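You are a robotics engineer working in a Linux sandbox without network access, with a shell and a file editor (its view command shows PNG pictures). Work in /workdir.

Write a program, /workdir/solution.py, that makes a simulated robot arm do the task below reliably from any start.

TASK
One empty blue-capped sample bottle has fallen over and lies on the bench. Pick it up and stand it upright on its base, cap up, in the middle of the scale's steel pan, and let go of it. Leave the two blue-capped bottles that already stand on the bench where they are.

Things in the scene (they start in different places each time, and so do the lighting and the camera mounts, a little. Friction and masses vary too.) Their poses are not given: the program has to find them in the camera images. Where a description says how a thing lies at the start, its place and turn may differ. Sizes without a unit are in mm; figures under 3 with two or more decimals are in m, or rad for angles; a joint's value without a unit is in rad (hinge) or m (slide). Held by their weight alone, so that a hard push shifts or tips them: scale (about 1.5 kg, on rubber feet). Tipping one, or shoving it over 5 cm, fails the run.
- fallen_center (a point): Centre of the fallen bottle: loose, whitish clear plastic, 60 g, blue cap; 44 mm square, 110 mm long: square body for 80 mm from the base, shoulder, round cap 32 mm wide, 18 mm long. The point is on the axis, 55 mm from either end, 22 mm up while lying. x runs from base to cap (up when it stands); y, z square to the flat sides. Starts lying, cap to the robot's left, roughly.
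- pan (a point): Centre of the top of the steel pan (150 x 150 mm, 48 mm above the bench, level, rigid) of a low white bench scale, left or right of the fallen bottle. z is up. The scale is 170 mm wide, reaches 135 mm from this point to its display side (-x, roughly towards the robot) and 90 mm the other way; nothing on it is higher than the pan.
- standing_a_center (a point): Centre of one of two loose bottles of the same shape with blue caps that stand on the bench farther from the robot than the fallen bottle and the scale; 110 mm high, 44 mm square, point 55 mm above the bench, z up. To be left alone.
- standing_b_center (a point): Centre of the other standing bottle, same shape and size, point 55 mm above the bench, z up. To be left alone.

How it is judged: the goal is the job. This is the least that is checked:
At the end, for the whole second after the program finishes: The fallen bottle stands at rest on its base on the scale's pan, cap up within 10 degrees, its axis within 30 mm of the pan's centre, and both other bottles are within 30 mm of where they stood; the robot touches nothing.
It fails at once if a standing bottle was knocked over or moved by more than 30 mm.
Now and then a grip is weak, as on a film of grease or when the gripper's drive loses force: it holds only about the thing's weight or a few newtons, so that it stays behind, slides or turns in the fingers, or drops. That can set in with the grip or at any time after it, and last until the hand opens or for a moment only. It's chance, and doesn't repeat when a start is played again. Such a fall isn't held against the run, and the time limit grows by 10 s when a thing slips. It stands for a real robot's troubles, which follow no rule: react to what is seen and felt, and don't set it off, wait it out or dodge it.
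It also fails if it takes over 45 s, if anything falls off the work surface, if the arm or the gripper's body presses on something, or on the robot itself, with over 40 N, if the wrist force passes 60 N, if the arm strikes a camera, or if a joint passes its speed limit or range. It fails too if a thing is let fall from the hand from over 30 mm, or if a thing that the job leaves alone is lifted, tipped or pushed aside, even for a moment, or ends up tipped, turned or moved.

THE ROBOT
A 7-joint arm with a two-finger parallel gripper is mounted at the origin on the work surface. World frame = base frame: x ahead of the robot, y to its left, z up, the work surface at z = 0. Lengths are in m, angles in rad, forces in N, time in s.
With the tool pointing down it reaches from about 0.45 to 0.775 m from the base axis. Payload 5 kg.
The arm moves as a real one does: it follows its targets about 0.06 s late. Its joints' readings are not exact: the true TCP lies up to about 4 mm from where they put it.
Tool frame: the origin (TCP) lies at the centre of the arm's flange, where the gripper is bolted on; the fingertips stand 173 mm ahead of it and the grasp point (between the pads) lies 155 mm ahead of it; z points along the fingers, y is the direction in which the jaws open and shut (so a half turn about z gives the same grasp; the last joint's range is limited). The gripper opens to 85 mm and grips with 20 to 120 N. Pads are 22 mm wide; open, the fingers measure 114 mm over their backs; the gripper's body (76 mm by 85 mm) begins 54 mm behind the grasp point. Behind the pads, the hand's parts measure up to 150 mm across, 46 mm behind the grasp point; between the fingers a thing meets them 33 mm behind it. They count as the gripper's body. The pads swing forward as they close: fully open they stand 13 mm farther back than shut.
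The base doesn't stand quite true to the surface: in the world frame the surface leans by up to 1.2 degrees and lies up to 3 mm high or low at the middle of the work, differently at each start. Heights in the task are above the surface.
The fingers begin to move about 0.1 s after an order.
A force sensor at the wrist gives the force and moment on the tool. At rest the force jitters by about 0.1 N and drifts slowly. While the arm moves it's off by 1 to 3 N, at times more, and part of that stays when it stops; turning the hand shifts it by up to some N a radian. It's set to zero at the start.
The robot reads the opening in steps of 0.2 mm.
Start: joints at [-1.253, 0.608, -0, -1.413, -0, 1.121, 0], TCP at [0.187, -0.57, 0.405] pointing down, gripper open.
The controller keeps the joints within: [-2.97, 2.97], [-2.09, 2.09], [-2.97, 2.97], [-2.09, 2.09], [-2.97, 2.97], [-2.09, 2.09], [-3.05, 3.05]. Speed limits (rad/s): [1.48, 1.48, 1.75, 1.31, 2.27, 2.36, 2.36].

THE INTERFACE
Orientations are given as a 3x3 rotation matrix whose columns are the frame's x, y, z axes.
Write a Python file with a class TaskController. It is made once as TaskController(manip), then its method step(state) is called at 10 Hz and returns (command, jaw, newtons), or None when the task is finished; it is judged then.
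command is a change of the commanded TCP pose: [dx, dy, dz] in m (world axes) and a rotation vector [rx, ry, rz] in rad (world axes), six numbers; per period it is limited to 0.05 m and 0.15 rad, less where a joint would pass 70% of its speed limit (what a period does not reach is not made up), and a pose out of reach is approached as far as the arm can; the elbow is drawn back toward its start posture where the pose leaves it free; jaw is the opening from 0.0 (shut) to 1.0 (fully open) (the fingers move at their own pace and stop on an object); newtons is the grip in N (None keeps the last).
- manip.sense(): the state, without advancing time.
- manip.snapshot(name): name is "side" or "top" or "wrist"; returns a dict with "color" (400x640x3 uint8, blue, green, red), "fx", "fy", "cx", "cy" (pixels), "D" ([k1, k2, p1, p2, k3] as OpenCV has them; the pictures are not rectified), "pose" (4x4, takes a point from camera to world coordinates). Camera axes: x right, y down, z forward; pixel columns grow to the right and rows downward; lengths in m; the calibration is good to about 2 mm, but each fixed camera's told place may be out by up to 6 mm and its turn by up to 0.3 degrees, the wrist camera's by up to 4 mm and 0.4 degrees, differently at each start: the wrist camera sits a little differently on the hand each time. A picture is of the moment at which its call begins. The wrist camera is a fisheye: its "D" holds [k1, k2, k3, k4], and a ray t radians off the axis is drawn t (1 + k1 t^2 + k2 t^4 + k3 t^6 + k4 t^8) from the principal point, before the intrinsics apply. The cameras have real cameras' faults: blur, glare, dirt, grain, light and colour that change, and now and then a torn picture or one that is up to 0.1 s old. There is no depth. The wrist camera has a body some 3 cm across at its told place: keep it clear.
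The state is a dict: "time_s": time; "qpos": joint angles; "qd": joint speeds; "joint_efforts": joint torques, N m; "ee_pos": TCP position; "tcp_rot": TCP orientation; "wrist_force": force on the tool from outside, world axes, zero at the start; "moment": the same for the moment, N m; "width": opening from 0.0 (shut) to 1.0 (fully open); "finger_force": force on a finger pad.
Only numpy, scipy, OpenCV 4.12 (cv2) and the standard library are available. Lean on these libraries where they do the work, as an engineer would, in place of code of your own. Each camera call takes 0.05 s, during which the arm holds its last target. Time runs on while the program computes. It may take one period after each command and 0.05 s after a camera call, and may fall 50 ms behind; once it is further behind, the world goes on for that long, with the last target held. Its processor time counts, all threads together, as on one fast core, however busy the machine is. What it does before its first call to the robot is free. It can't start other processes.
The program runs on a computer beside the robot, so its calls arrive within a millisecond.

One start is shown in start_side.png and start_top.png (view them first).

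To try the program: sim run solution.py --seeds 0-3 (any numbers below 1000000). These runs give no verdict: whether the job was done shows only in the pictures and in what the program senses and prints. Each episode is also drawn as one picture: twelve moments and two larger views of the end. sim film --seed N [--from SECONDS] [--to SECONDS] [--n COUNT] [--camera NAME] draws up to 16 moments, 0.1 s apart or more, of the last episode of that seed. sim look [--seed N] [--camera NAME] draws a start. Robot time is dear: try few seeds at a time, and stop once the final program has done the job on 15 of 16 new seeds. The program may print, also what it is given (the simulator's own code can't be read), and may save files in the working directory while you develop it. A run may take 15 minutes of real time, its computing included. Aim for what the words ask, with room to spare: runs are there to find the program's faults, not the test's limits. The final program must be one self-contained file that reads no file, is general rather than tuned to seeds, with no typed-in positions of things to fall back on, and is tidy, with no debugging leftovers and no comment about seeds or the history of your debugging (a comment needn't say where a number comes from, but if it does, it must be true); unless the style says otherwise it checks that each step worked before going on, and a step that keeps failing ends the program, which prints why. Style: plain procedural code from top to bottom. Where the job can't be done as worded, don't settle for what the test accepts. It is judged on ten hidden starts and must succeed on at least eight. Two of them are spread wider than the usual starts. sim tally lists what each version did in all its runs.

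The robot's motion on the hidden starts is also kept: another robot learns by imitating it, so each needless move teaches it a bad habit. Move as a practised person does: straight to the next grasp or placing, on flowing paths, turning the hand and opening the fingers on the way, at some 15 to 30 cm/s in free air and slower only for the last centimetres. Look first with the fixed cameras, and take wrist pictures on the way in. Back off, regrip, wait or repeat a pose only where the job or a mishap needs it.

View /workdir/start_side.png

View /workdir/start_top.png

```bash
cd /workdir; ls -la; sim --help; sim run --help; sim look --help; sim film --help; nproc; python3 -V
```

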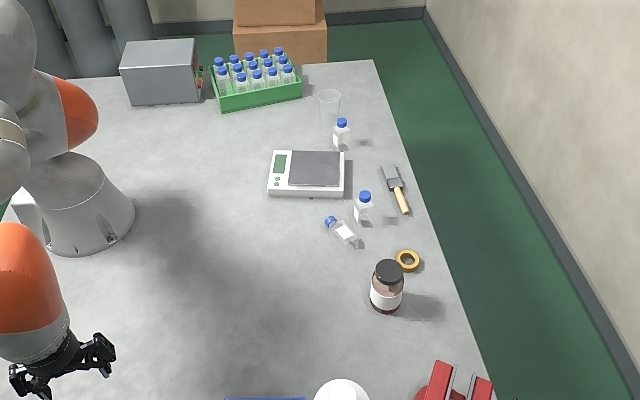

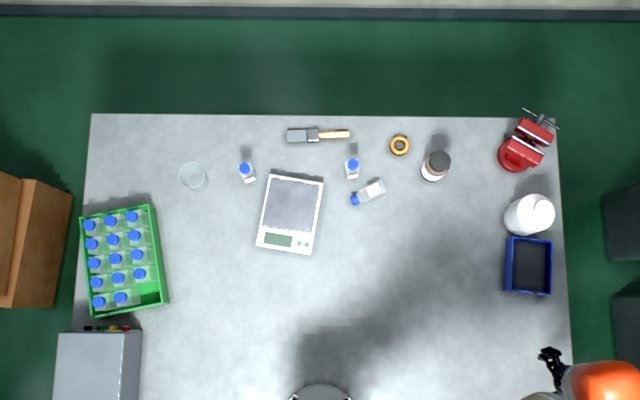

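```text
total 596
drwxr-xr-x  3 agent agent   4096 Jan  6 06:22 .
drwxr-xr-x 23 root  root    4096 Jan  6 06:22 ..
drwxr-xr-x  2 agent agent   4096 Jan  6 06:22 pics
-rw-r--r--  1 agent agent 311264 Jan  1  1970 start_side.png
-rw-r--r--  1 agent agent 282733 Jan  1  1970 start_top.png
usage: sim [-h] {run,look,film,tally} ...

positional arguments:
  {run,look,film,tally}

options:
  -h, --help            show this help message and exit
usage: sim run [-h] [--seeds SEEDS] [--film] program

positional arguments:
  program

options:
  -h, --help     show this help message and exit
  --seeds SEEDS
  --film
usage: sim look [-h] [--seed SEED] [--camera CAMERA]

options:
  -h, --help       show this help message and exit
  --seed SEED
  --camera CAMERA
usage: sim film [-h] [--seed SEED] [--from START] [--to STOP] [--n N]
                [--camera CAMERA]

options:
  -h, --help       show this help message and exit
  --seed SEED
  --from START
  --to STOP
  --n N
  --camera CAMERA
4
Python 3.13.15
```

```bash
cd /workdir; for s in 0 1 2 3; do sim look --seed $s; done; sim look --seed 0 --camera wrist; ls -la pics; sim tally; python3 -c "import cv2,scipy,numpy;print(cv2.__version__,scipy.__version__,numpy.__version__)"
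```

```text
picture: /workdir/pics/look_1.png
picture: /workdir/pics/look_2.png
picture: /workdir/pics/look_3.png
picture: /workdir/pics/look_4.png
picture: /workdir/pics/look_5.png
total 1532
drwxr-xr-x 2 agent agent   4096 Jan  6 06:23 .
drwxr-xr-x 3 agent agent   4096 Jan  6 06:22 ..
-rw-r--r-- 1 agent agent 286803 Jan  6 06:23 look_1.png
-rw-r--r-- 1 agent agent 318501 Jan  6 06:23 look_2.png
-rw-r--r-- 1 agent agent 303426 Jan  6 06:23 look_3.png
-rw-r--r-- 1 agent agent 351617 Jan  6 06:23 look_4.png
-rw-r--r-- 1 agent agent 289432 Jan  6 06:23 look_5.png
no runs yet
4.12.0 1.16.1 2.3.5
```

View /workdir/pics/look_1.png

View /workdir/pics/look_2.png

View /workdir/pics/look_5.png

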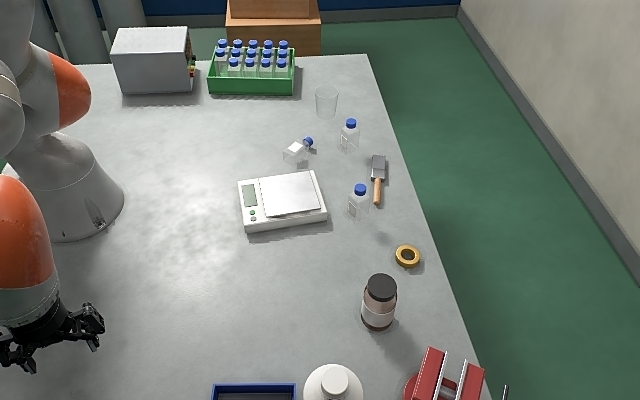

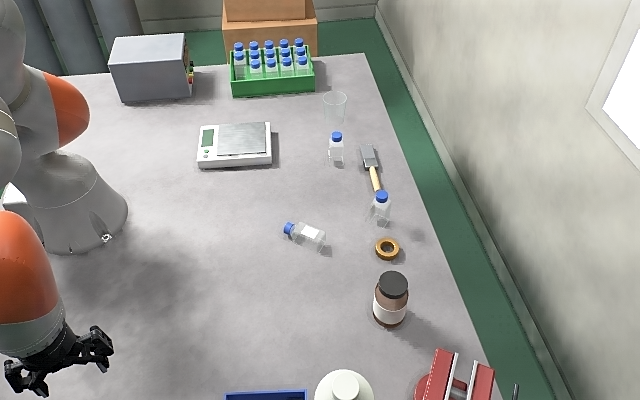

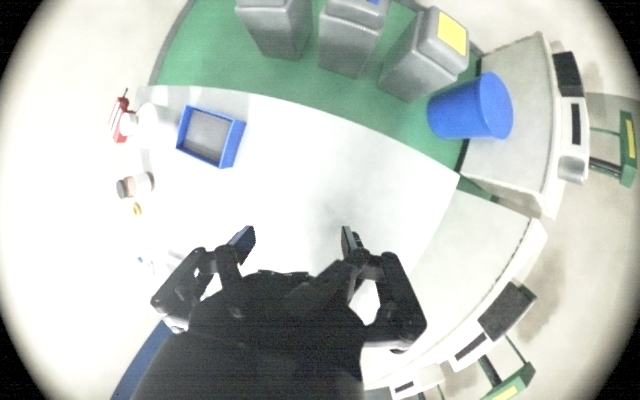

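```bash
cd /workdir; mkdir -p data; cat > cap.py <<'E'
import pickle,time,numpy as np
class TaskController:
    def __init__(s,m): s.m=m
    def step(s,st):
        d={'state':st}
        for n in('top','side','wrist'): d[n]=[s.m.snapshot(n) for _ in range(3 if n!='wrist' else 1)]
        k='%d'%time.time_ns()
        pickle.dump(d,open('/workdir/data/c_%s.pkl'%k,'wb'))
        print(k)
        return None
E
time sim run cap.py --seeds 0-11; ls data pics
```

```text
seed 0: ran (1.65 s)
  peaks (forces smoothed over 0.04 s; joint_speed as a share of its limit): {'wrist_N': 0.02, 'joint_speed': 0.0}
  printed:
    1799216658354965713
seed 1: ran (1.65 s)
  peaks (forces smoothed over 0.04 s; joint_speed as a share of its limit): {'wrist_N': 0.02, 'joint_speed': 0.0}
  printed:
    1799216658836647397
seed 2: ran (1.65 s)
  peaks (forces smoothed over 0.04 s; joint_speed as a share of its limit): {'wrist_N': 0.03, 'joint_speed': 0.0}
  printed:
    1799216658535923513
seed 3: ran (1.65 s)
  peaks (forces smoothed over 0.04 s; joint_speed as a share of its limit): {'wrist_N': 0.02, 'joint_speed': 0.0}
  printed:
    1799216658275347834
seed 4: ran (1.65 s)
  peaks (forces smoothed over 0.04 s; joint_speed as a share of its limit): {'wrist_N': 0.03, 'joint_speed': 0.0}
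  printed:
    1799216670848534937
seed 5: ran (1.65 s)
  peaks (forces smoothed over 0.04 s; joint_speed as a share of its limit): {'wrist_N': 0.03, 'joint_speed': 0.0}
  printed:
    1799216672661208171
seed 6: ran (1.65 s)
  peaks (forces smoothed over 0.04 s; joint_speed as a share of its limit): {'wrist_N': 0.03, 'joint_speed': 0.0}
  printed:
    1799216672514590142
seed 7: ran (1.65 s)
  peaks (forces smoothed over 0.04 s; joint_speed as a share of its limit): {'wrist_N': 0.05, 'joint_speed': 0.0}
  printed:
    1799216673697914362
seed 8: ran (1.65 s)
  peaks (forces smoothed over 0.04 s; joint_speed as a share of its limit): {'wrist_N': 0.04, 'joint_speed': 0.0}
  printed:
    1799216682873688320
seed 9: ran (1.65 s)
  peaks (forces smoothed over 0.04 s; joint_speed as a share of its limit): {'wrist_N': 0.03, 'joint_speed': 0.0}
  printed:
    1799216685570310880
seed 10: ran (1.65 s)
  peaks (forces smoothed over 0.04 s; joint_speed as a share of its limit): {'wrist_N': 0.03, 'joint_speed': 0.0}
  printed:
    1799216685073721044
seed 11: ran (1.65 s)
  peaks (forces smoothed over 0.04 s; joint_speed as a share of its limit): {'wrist_N': 0.03, 'joint_speed': 0.0}
  printed:
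    1799216685591127549
12 run
data:
c_1799216658275347834.pkl
c_1799216658354965713.pkl
c_1799216658535923513.pkl
c_1799216658836647397.pkl
c_1799216670848534937.pkl
c_1799216672514590142.pkl
c_1799216672661208171.pkl
c_1799216673697914362.pkl
c_1799216682873688320.pkl
c_1799216685073721044.pkl
c_1799216685570310880.pkl
c_1799216685591127549.pkl

pics:
look_1.png
look_2.png
look_3.png
look_4.png
look_5.png

real	0m39.702s
user	0m0.057s
sys	0m0.021s
```

```bash
cd /workdir/data; i=0; for k in 658354965713 658836647397 658535923513 658275347834 670848534937 672661208171 672514590142 673697914362 682873688320 685570310880 685073721044 685591127549; do mv c_1799216$k.pkl s$i.pkl; i=$((i+1)); done; cd ..; cat > v.py <<'E'
import pickle,numpy as np,cv2
np.set_printoptions(precision=4,suppress=True,linewidth=150)
D=[pickle.load(open(f'data/s{i}.pkl','rb')) for i in range(12)]
print(D[0]['state'])
for i in (0,1):
  for n in('top','side','wrist'):
    s=D[i][n][0];print(n,{k:v for k,v in s.items() if k!='color'})
for d in D:
    T=np.eye(4);T[:3,:3]=d['state']['tcp_rot'];T[:3,3]=d['state']['ee_pos']
    print((np.linalg.inv(T)@d['wrist'][0]['pose'])[:3].ravel(), d['top'][0]['pose'][:3,3], d['side'][0]['pose'][:3,3])
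for n,(x0,y0,w,h) in dict(top=(170,110,300,190),side=(170,90,300,190)).items():
  for part in (0,1):
    t=[cv2.resize(d[n][0]['color'][y0:y0+h,x0:x0+w],None,fx=2.5,fy=2.5,interpolation=cv2.INTER_CUBIC) for d in D[part*6:part*6+6]]
    cv2.imwrite(f'pics/m_{n}{part}.png',np.vstack([np.hstack(t[i:i+2]) for i in (0,2,4)]))
E
python3 v.py
```

View /workdir/pics/m_top0.png

View /workdir/pics/m_top1.png

View /workdir/pics/m_side0.png

View /workdir/pics/m_side1.png

```text
{'time_s': 0.0, 'qpos': array([-1.253 ,  0.6078,  0.0001, -1.4132, -0.    ,  1.1205,  0.0001]), 'qd': array([-0.004 , -0.0016, -0.0033,  0.    ,  0.0018,  0.0065,  0.0006]), 'joint_efforts': array([ -0.1725, -58.0024,  -0.5529,  24.0845,  -0.6647,  -0.0258,   0.014 ]), 'ee_pos': array([ 0.1875, -0.57  ,  0.4047]), 'tcp_rot': array([[ 0.3124, -0.9499,  0.0001],
       [-0.9499, -0.3124, -0.0001],
       [ 0.0001, -0.    , -1.    ]]), 'wrist_force': array([0., 0., 0.]), 'moment': array([-0.0021, -0.0014, -0.0032]), 'finger_force': 0.0, 'width': 1.0003981264637}
top {'fx': 537.59, 'fy': 537.59, 'cx': 319.5, 'cy': 199.5, 'D': array([0., 0., 0., 0., 0.]), 'pose': array([[-0.0073, -0.986 ,  0.1665,  0.3783],
       [-0.9999,  0.0089,  0.009 , -0.0065],
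       [-0.0104, -0.1664, -0.986 ,  1.66  ],
       [ 0.    ,  0.    ,  0.    ,  1.    ]])}
side {'fx': 487.3, 'fy': 487.3, 'cx': 311.8, 'cy': 169.8, 'D': array([ 0.16, -0.22,  0.  ,  0.  ,  0.  ]), 'pose': array([[ 0.9944, -0.0687,  0.0801,  0.5356],
       [-0.1054, -0.6763,  0.729 , -0.9974],
       [ 0.0041, -0.7334, -0.6798,  1.0158],
       [ 0.    ,  0.    ,  0.    ,  1.    ]])}
wrist {'fx': 152.5, 'fy': 152.2, 'cx': 320.5, 'cy': 197.15, 'D': array([ 0.1013, -0.0175,  0.    ,  0.    ]), 'pose': array([[-0.9498, -0.2994, -0.0904,  0.1876],
       [-0.3128,  0.9087,  0.2764, -0.6492],
       [-0.0006,  0.2908, -0.9568,  0.3726],
       [ 0.    ,  0.    ,  0.    ,  1.    ]])}
top {'fx': 537.59, 'fy': 537.59, 'cx': 319.5, 'cy': 199.5, 'D': array([0., 0., 0., 0., 0.]), 'pose': array([[-0.0203, -0.9877,  0.1553,  0.3872],
       [-0.9998,  0.0205, -0.0003,  0.0241],
       [-0.0029, -0.1553, -0.9879,  1.6834],
       [ 0.    ,  0.    ,  0.    ,  1.    ]])}
side {'fx': 487.3, 'fy': 487.3, 'cx': 311.8, 'cy': 169.8, 'D': array([ 0.16, -0.22,  0.  ,  0.  ,  0.  ]), 'pose': array([[ 0.9908, -0.1171,  0.0676,  0.5517],
       [-0.1301, -0.6889,  0.713 , -0.9702],
       [-0.0369, -0.7153, -0.6978,  1.0423],
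       [ 0.    ,  0.    ,  0.    ,  1.    ]])}
wrist {'fx': 152.5, 'fy': 152.2, 'cx': 320.5, 'cy': 197.15, 'D': array([ 0.1013, -0.0175,  0.    ,  0.    ]), 'pose': array([[-0.9498, -0.2994, -0.0904,  0.1876],
       [-0.3128,  0.9087,  0.2764, -0.6492],
       [-0.0006,  0.2908, -0.9568,  0.3726],
       [ 0.    ,  0.    ,  0.    ,  1.    ]])}
[ 0.0004 -0.9568 -0.2909  0.0753  1.      0.0005 -0.0004  0.0247  0.0005 -0.2909  0.9568  0.0322] [ 0.3783 -0.0065  1.66  ] [ 0.5356 -0.9974  1.0158]
[ 0.0003 -0.9568 -0.2908  0.0753  1.      0.0005 -0.0004  0.0247  0.0006 -0.2908  0.9568  0.0321] [0.3872 0.0241 1.6834] [ 0.5517 -0.9702  1.0423]
[ 0.0003 -0.9568 -0.2908  0.0753  1.      0.0004 -0.0005  0.0247  0.0006 -0.2908  0.9568  0.0321] [0.3647 0.0153 1.6846] [ 0.5278 -0.9829  1.0472]
[ 0.0004 -0.9568 -0.2908  0.0753  1.      0.0005 -0.0004  0.0247  0.0005 -0.2908  0.9568  0.0322] [0.3513 0.013  1.677 ] [ 0.4946 -0.9681  1.0143]
[ 0.0003 -0.9568 -0.2908  0.0753  1.      0.0004 -0.0004  0.0247  0.0005 -0.2908  0.9568  0.0322] [0.3817 0.0158 1.6863] [ 0.5622 -0.9959  1.0617]
[ 0.0003 -0.9568 -0.2908  0.0753  1.      0.0004 -0.0004  0.0247  0.0005 -0.2908  0.9568  0.0322] [0.3717 0.0048 1.6681] [ 0.5172 -0.9917  1.0257]
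[ 0.0003 -0.9568 -0.2908  0.0753  1.      0.0005 -0.0005  0.0246  0.0006 -0.2908  0.9568  0.0322] [0.4218 0.0017 1.6768] [ 0.5503 -0.9876  1.0381]
[ 0.0004 -0.9568 -0.2908  0.0753  1.      0.0005 -0.0004  0.0246  0.0006 -0.2908  0.9568  0.0321] [ 0.3429 -0.0136  1.6603] [ 0.5079 -1.0065  1.0278]
[ 0.0004 -0.9568 -0.2908  0.0753  1.      0.0006 -0.0004  0.0246  0.0006 -0.2908  0.9568  0.0322] [0.4023 0.0335 1.6769] [ 0.5562 -0.9819  1.0658]
[ 0.0002 -0.9568 -0.2909  0.0753  1.      0.0004 -0.0005  0.0247  0.0006 -0.2909  0.9568  0.0322] [0.3933 0.0339 1.6858] [ 0.5625 -0.962   1.0544]
[ 0.0003 -0.9568 -0.2908  0.0753  1.      0.0005 -0.0004  0.0247  0.0005 -0.2908  0.9568  0.0321] [0.4201 0.0019 1.6922] [ 0.5646 -0.9738  1.057 ]
[ 0.0003 -0.9568 -0.2907  0.0753  1.      0.0005 -0.0004  0.0247  0.0006 -0.2907  0.9568  0.0321] [0.3541 0.0255 1.6842] [ 0.5337 -0.9811  1.07  ]
```

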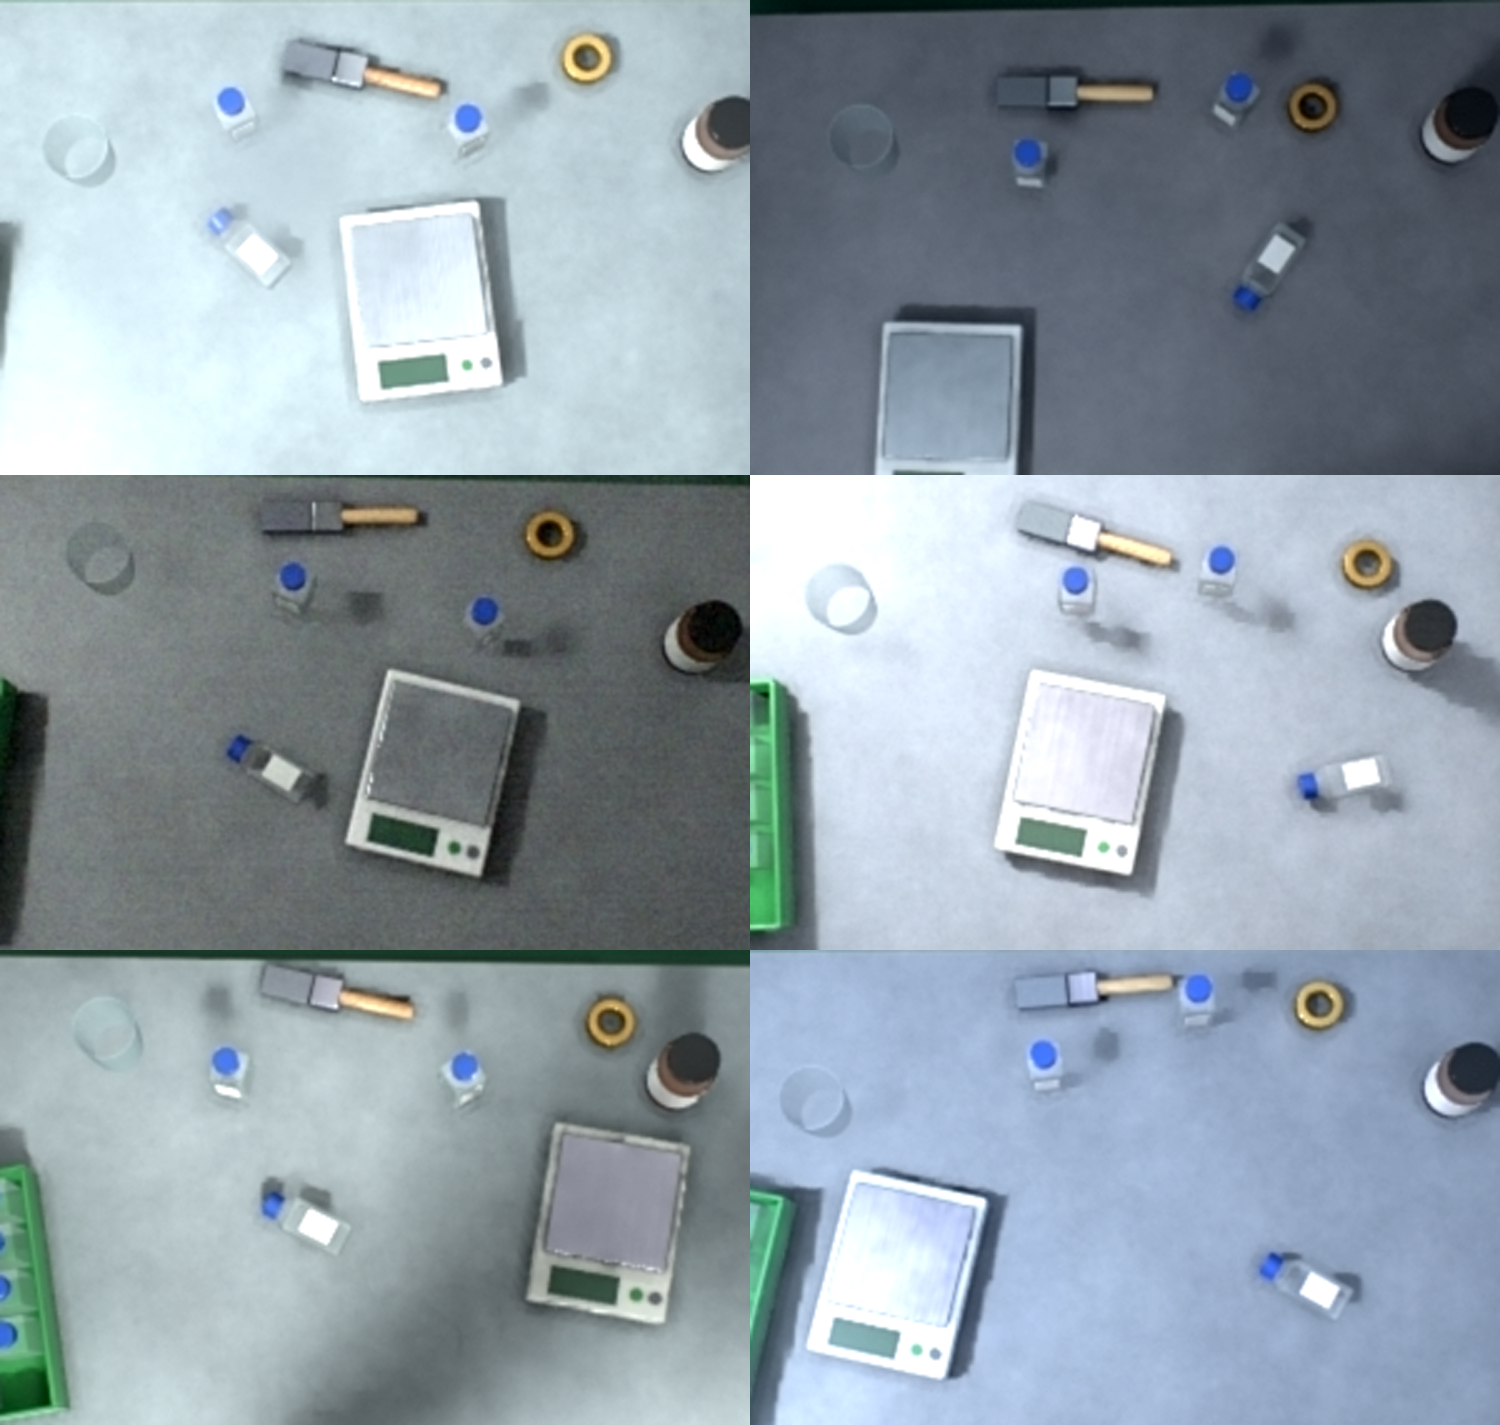

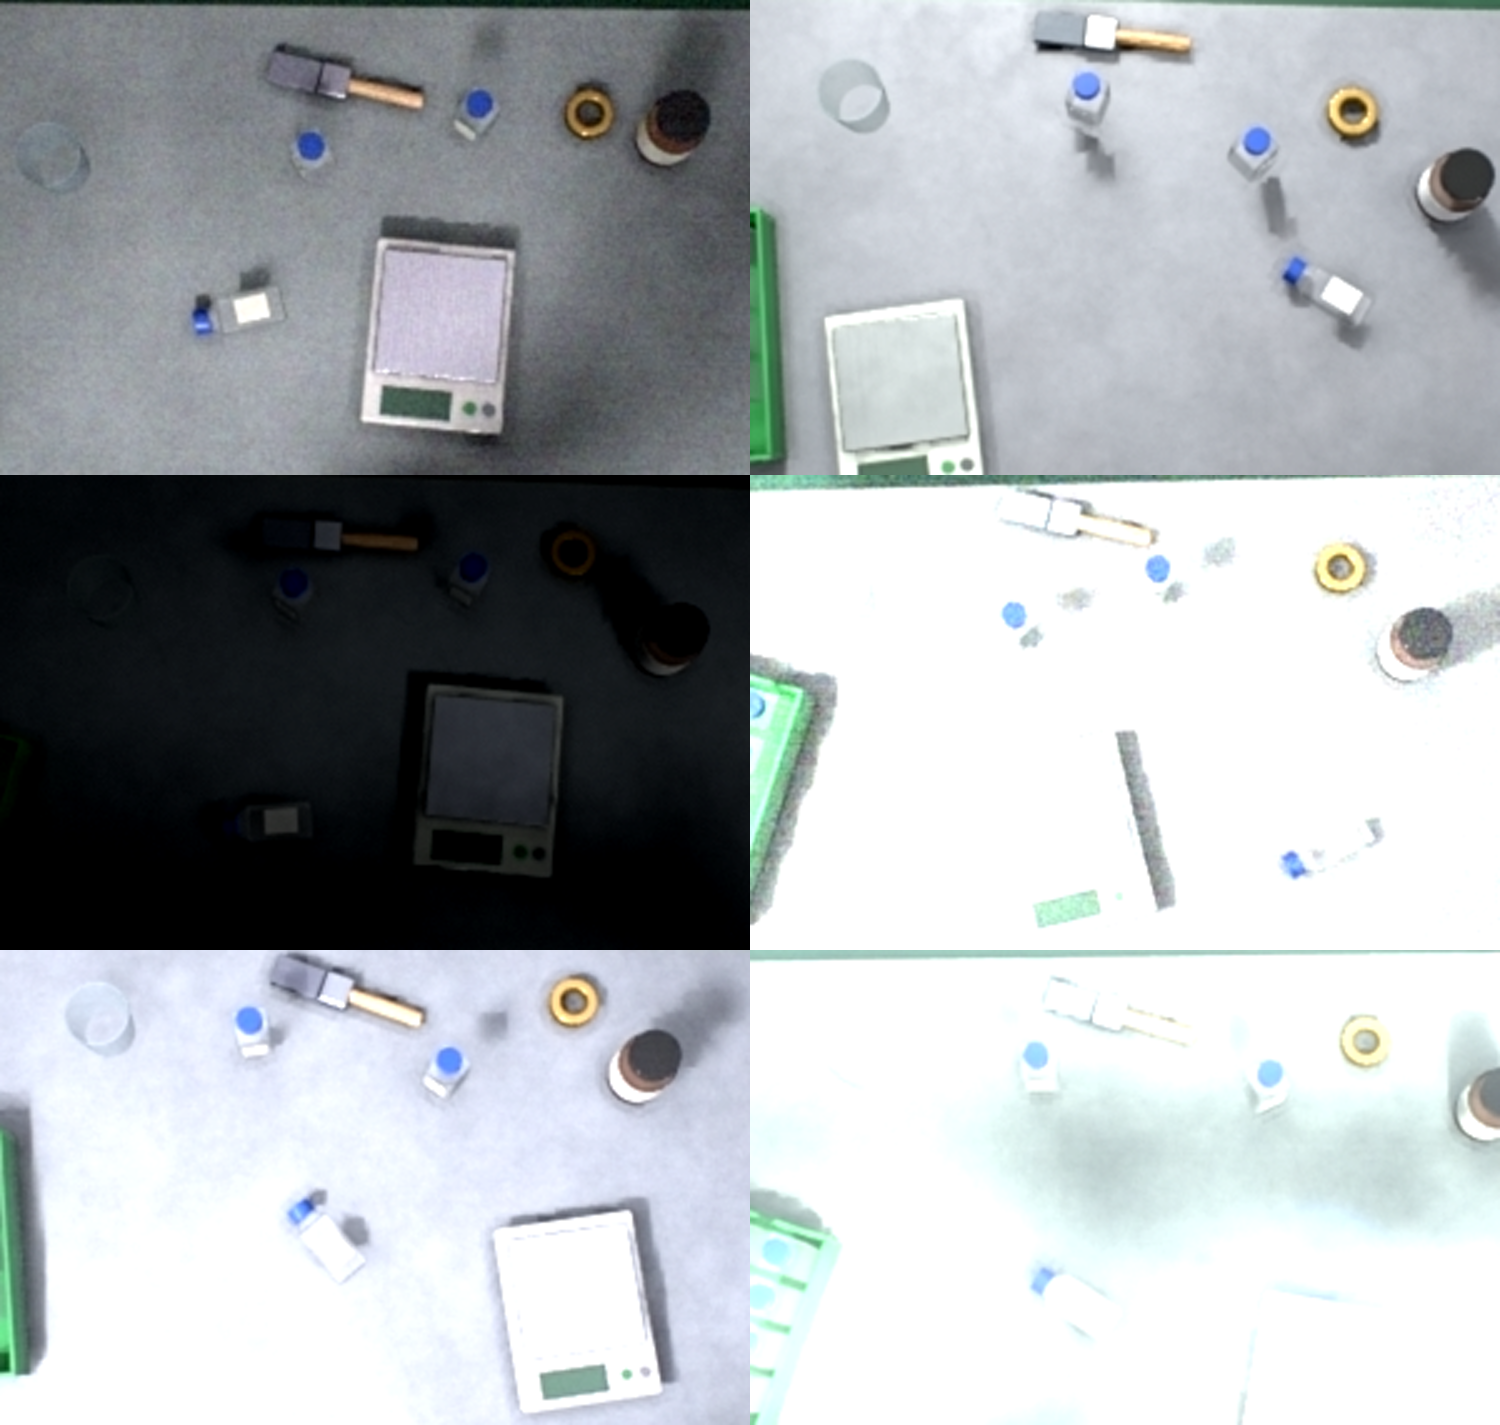

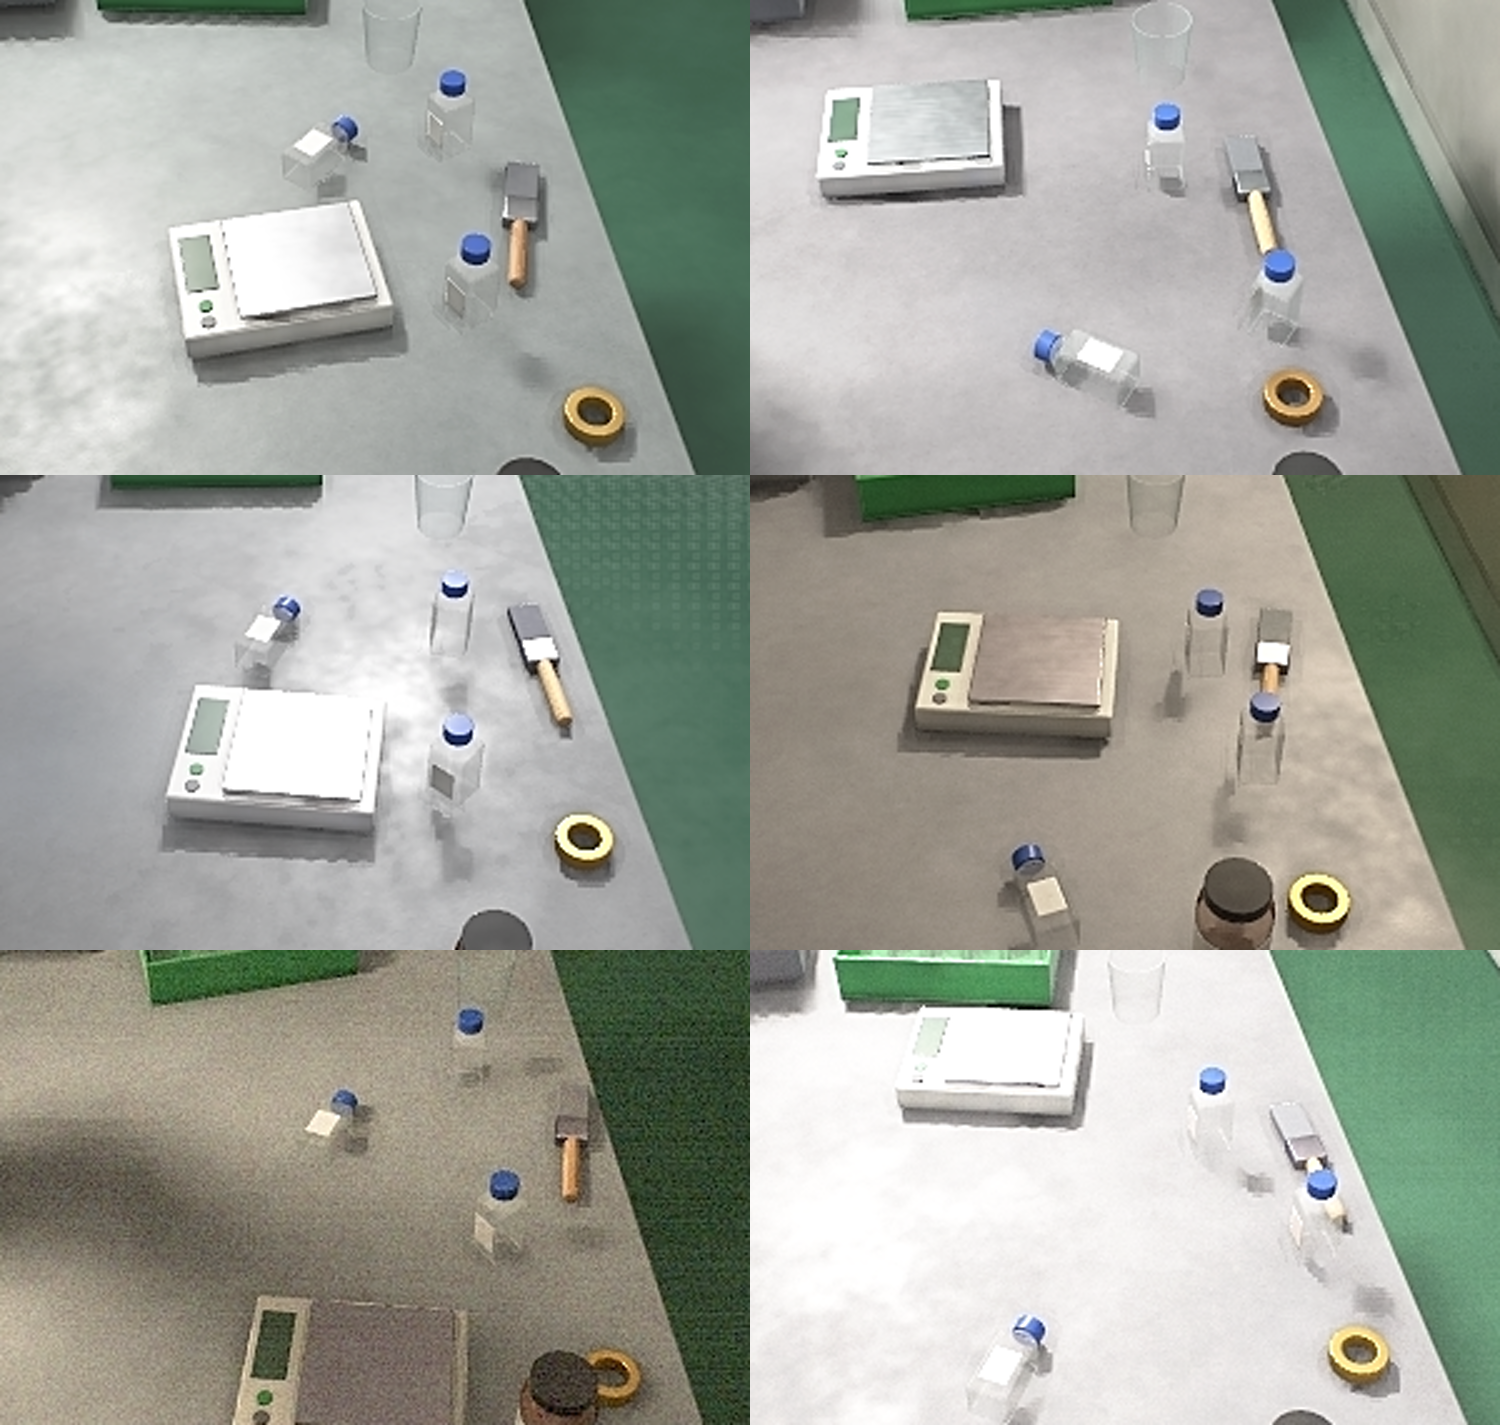

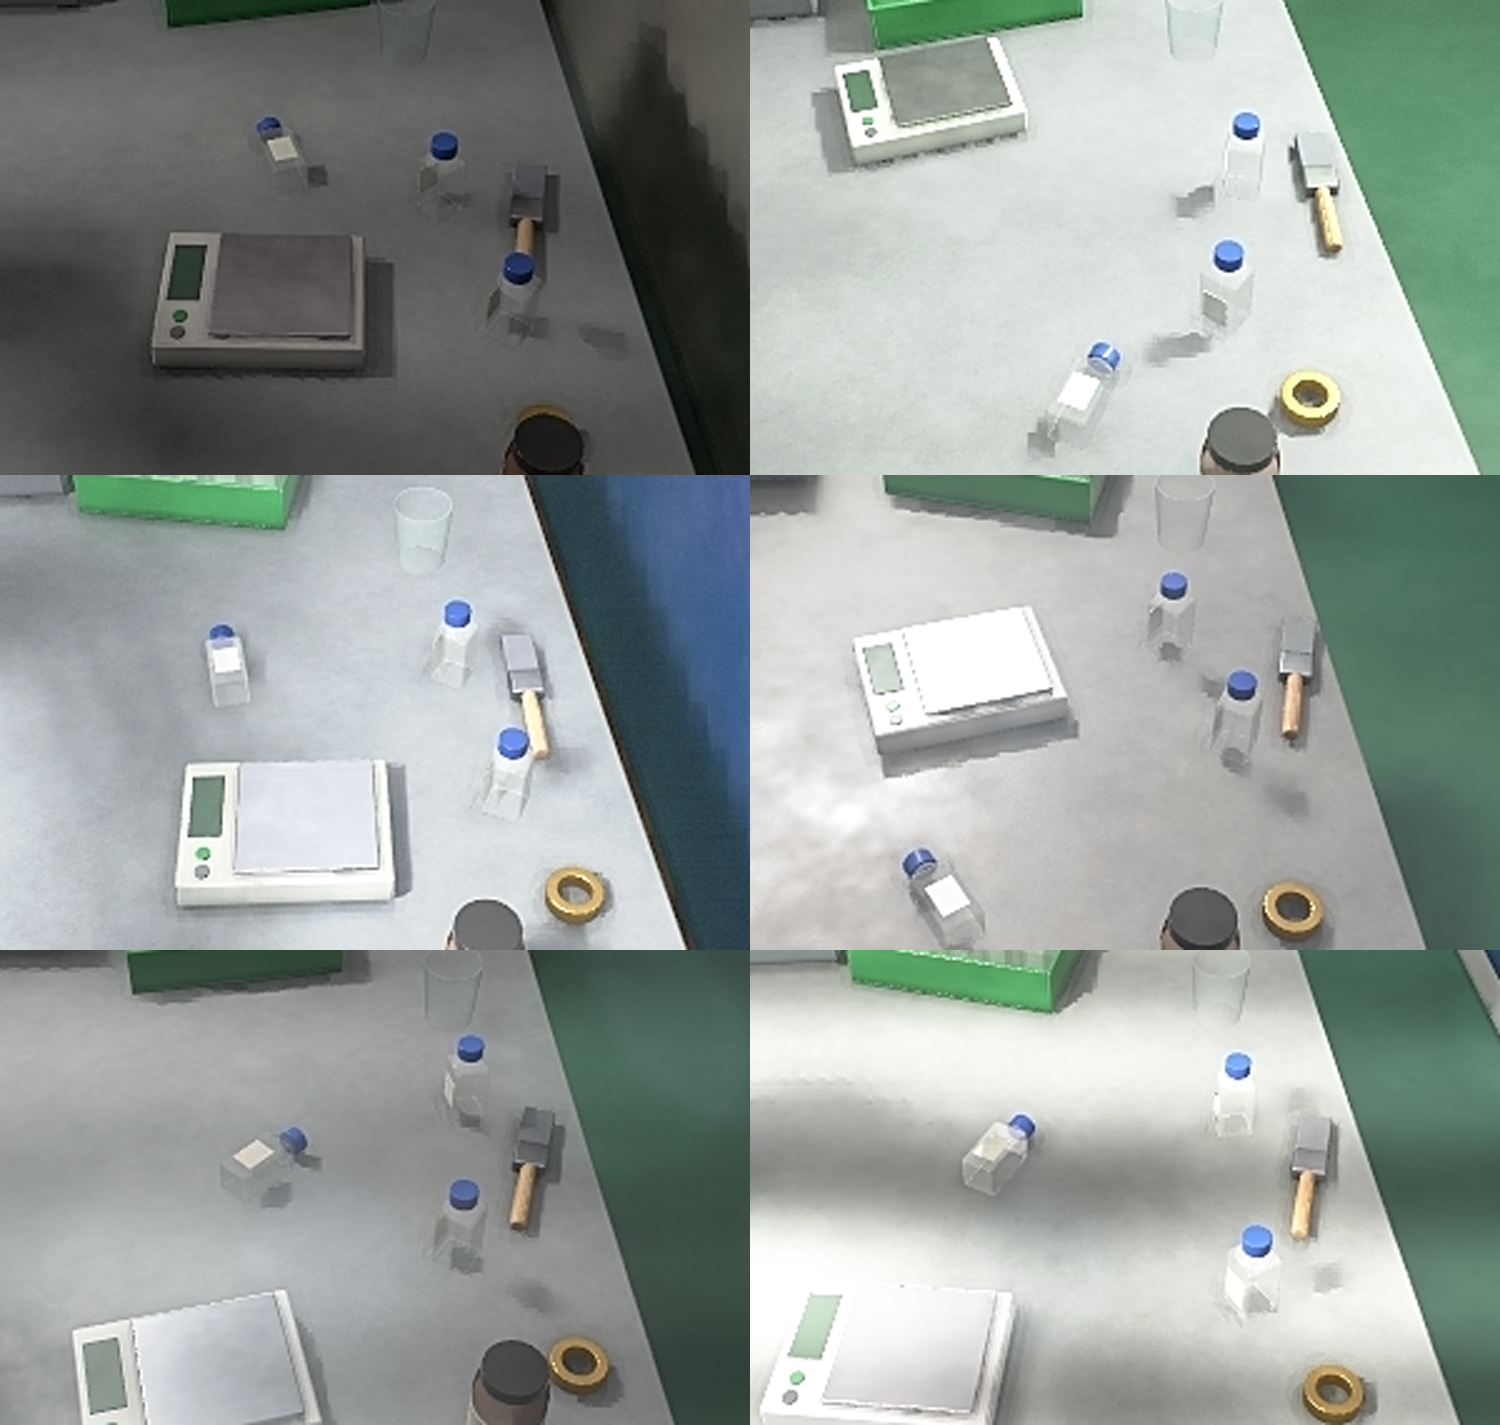

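```bash
cd /workdir; cat > v.py <<'E'
import pickle,numpy as np,cv2
from scipy.spatial.transform import Rotation as Ro
np.set_printoptions(precision=4,suppress=True,linewidth=150)
D=[pickle.load(open(f'data/s{i}.pkl','rb')) for i in range(12)]
for d in D: print([[int(s['color'][120:280,200:450].mean()) for s in d[n]] for n in('top','side','wrist')])
t=[cv2.resize(d['wrist'][0]['color'],None,fx=.75,fy=.75,interpolation=cv2.INTER_AREA) for d in D]
cv2.imwrite('pics/m.png',np.vstack([np.hstack(t[i:i+3]) for i in (0,3,6,9)]))
q=D[0]['state']['qpos']
T=np.eye(3);p=np.zeros(3)
for qi,ax,l in zip(q,['z','y','z','-y','z','y','z'],[.36,0,.42,0,.4,0,.126]):
    T=T@Ro.from_euler(ax[-1],-qi if ax[0]=='-' else qi).as_matrix();p=p+T[:,2]*l
print(p,T)
E
python3 v.py
```

View /workdir/pics/m.png

```text
[[215, 215, 215], [169, 169, 169], [219]]
[[96, 96, 96], [177, 177, 177], [61]]
[[105, 104, 107], [174, 174, 174], [75]]
[[206, 206, 206], [144, 144, 144], [152]]
[[162, 159, 165], [119, 119, 119], [179]]
[[182, 182, 182], [220, 220, 220], [139]]
[[134, 137, 133], [77, 76, 78], [93]]
[[199, 199, 199], [205, 205, 205], [154]]
[[14, 13, 12], [179, 179, 179], [178]]
[[250, 250, 250], [173, 173, 173], [157]]
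[[235, 235, 234], [144, 144, 145], [72]]
[[247, 253, 244], [189, 188, 191], [183]]
[ 0.1875 -0.57    0.4047] [[-0.3124  0.9499  0.0001]
 [ 0.9499  0.3124 -0.0001]
 [-0.0001  0.     -1.    ]]
```

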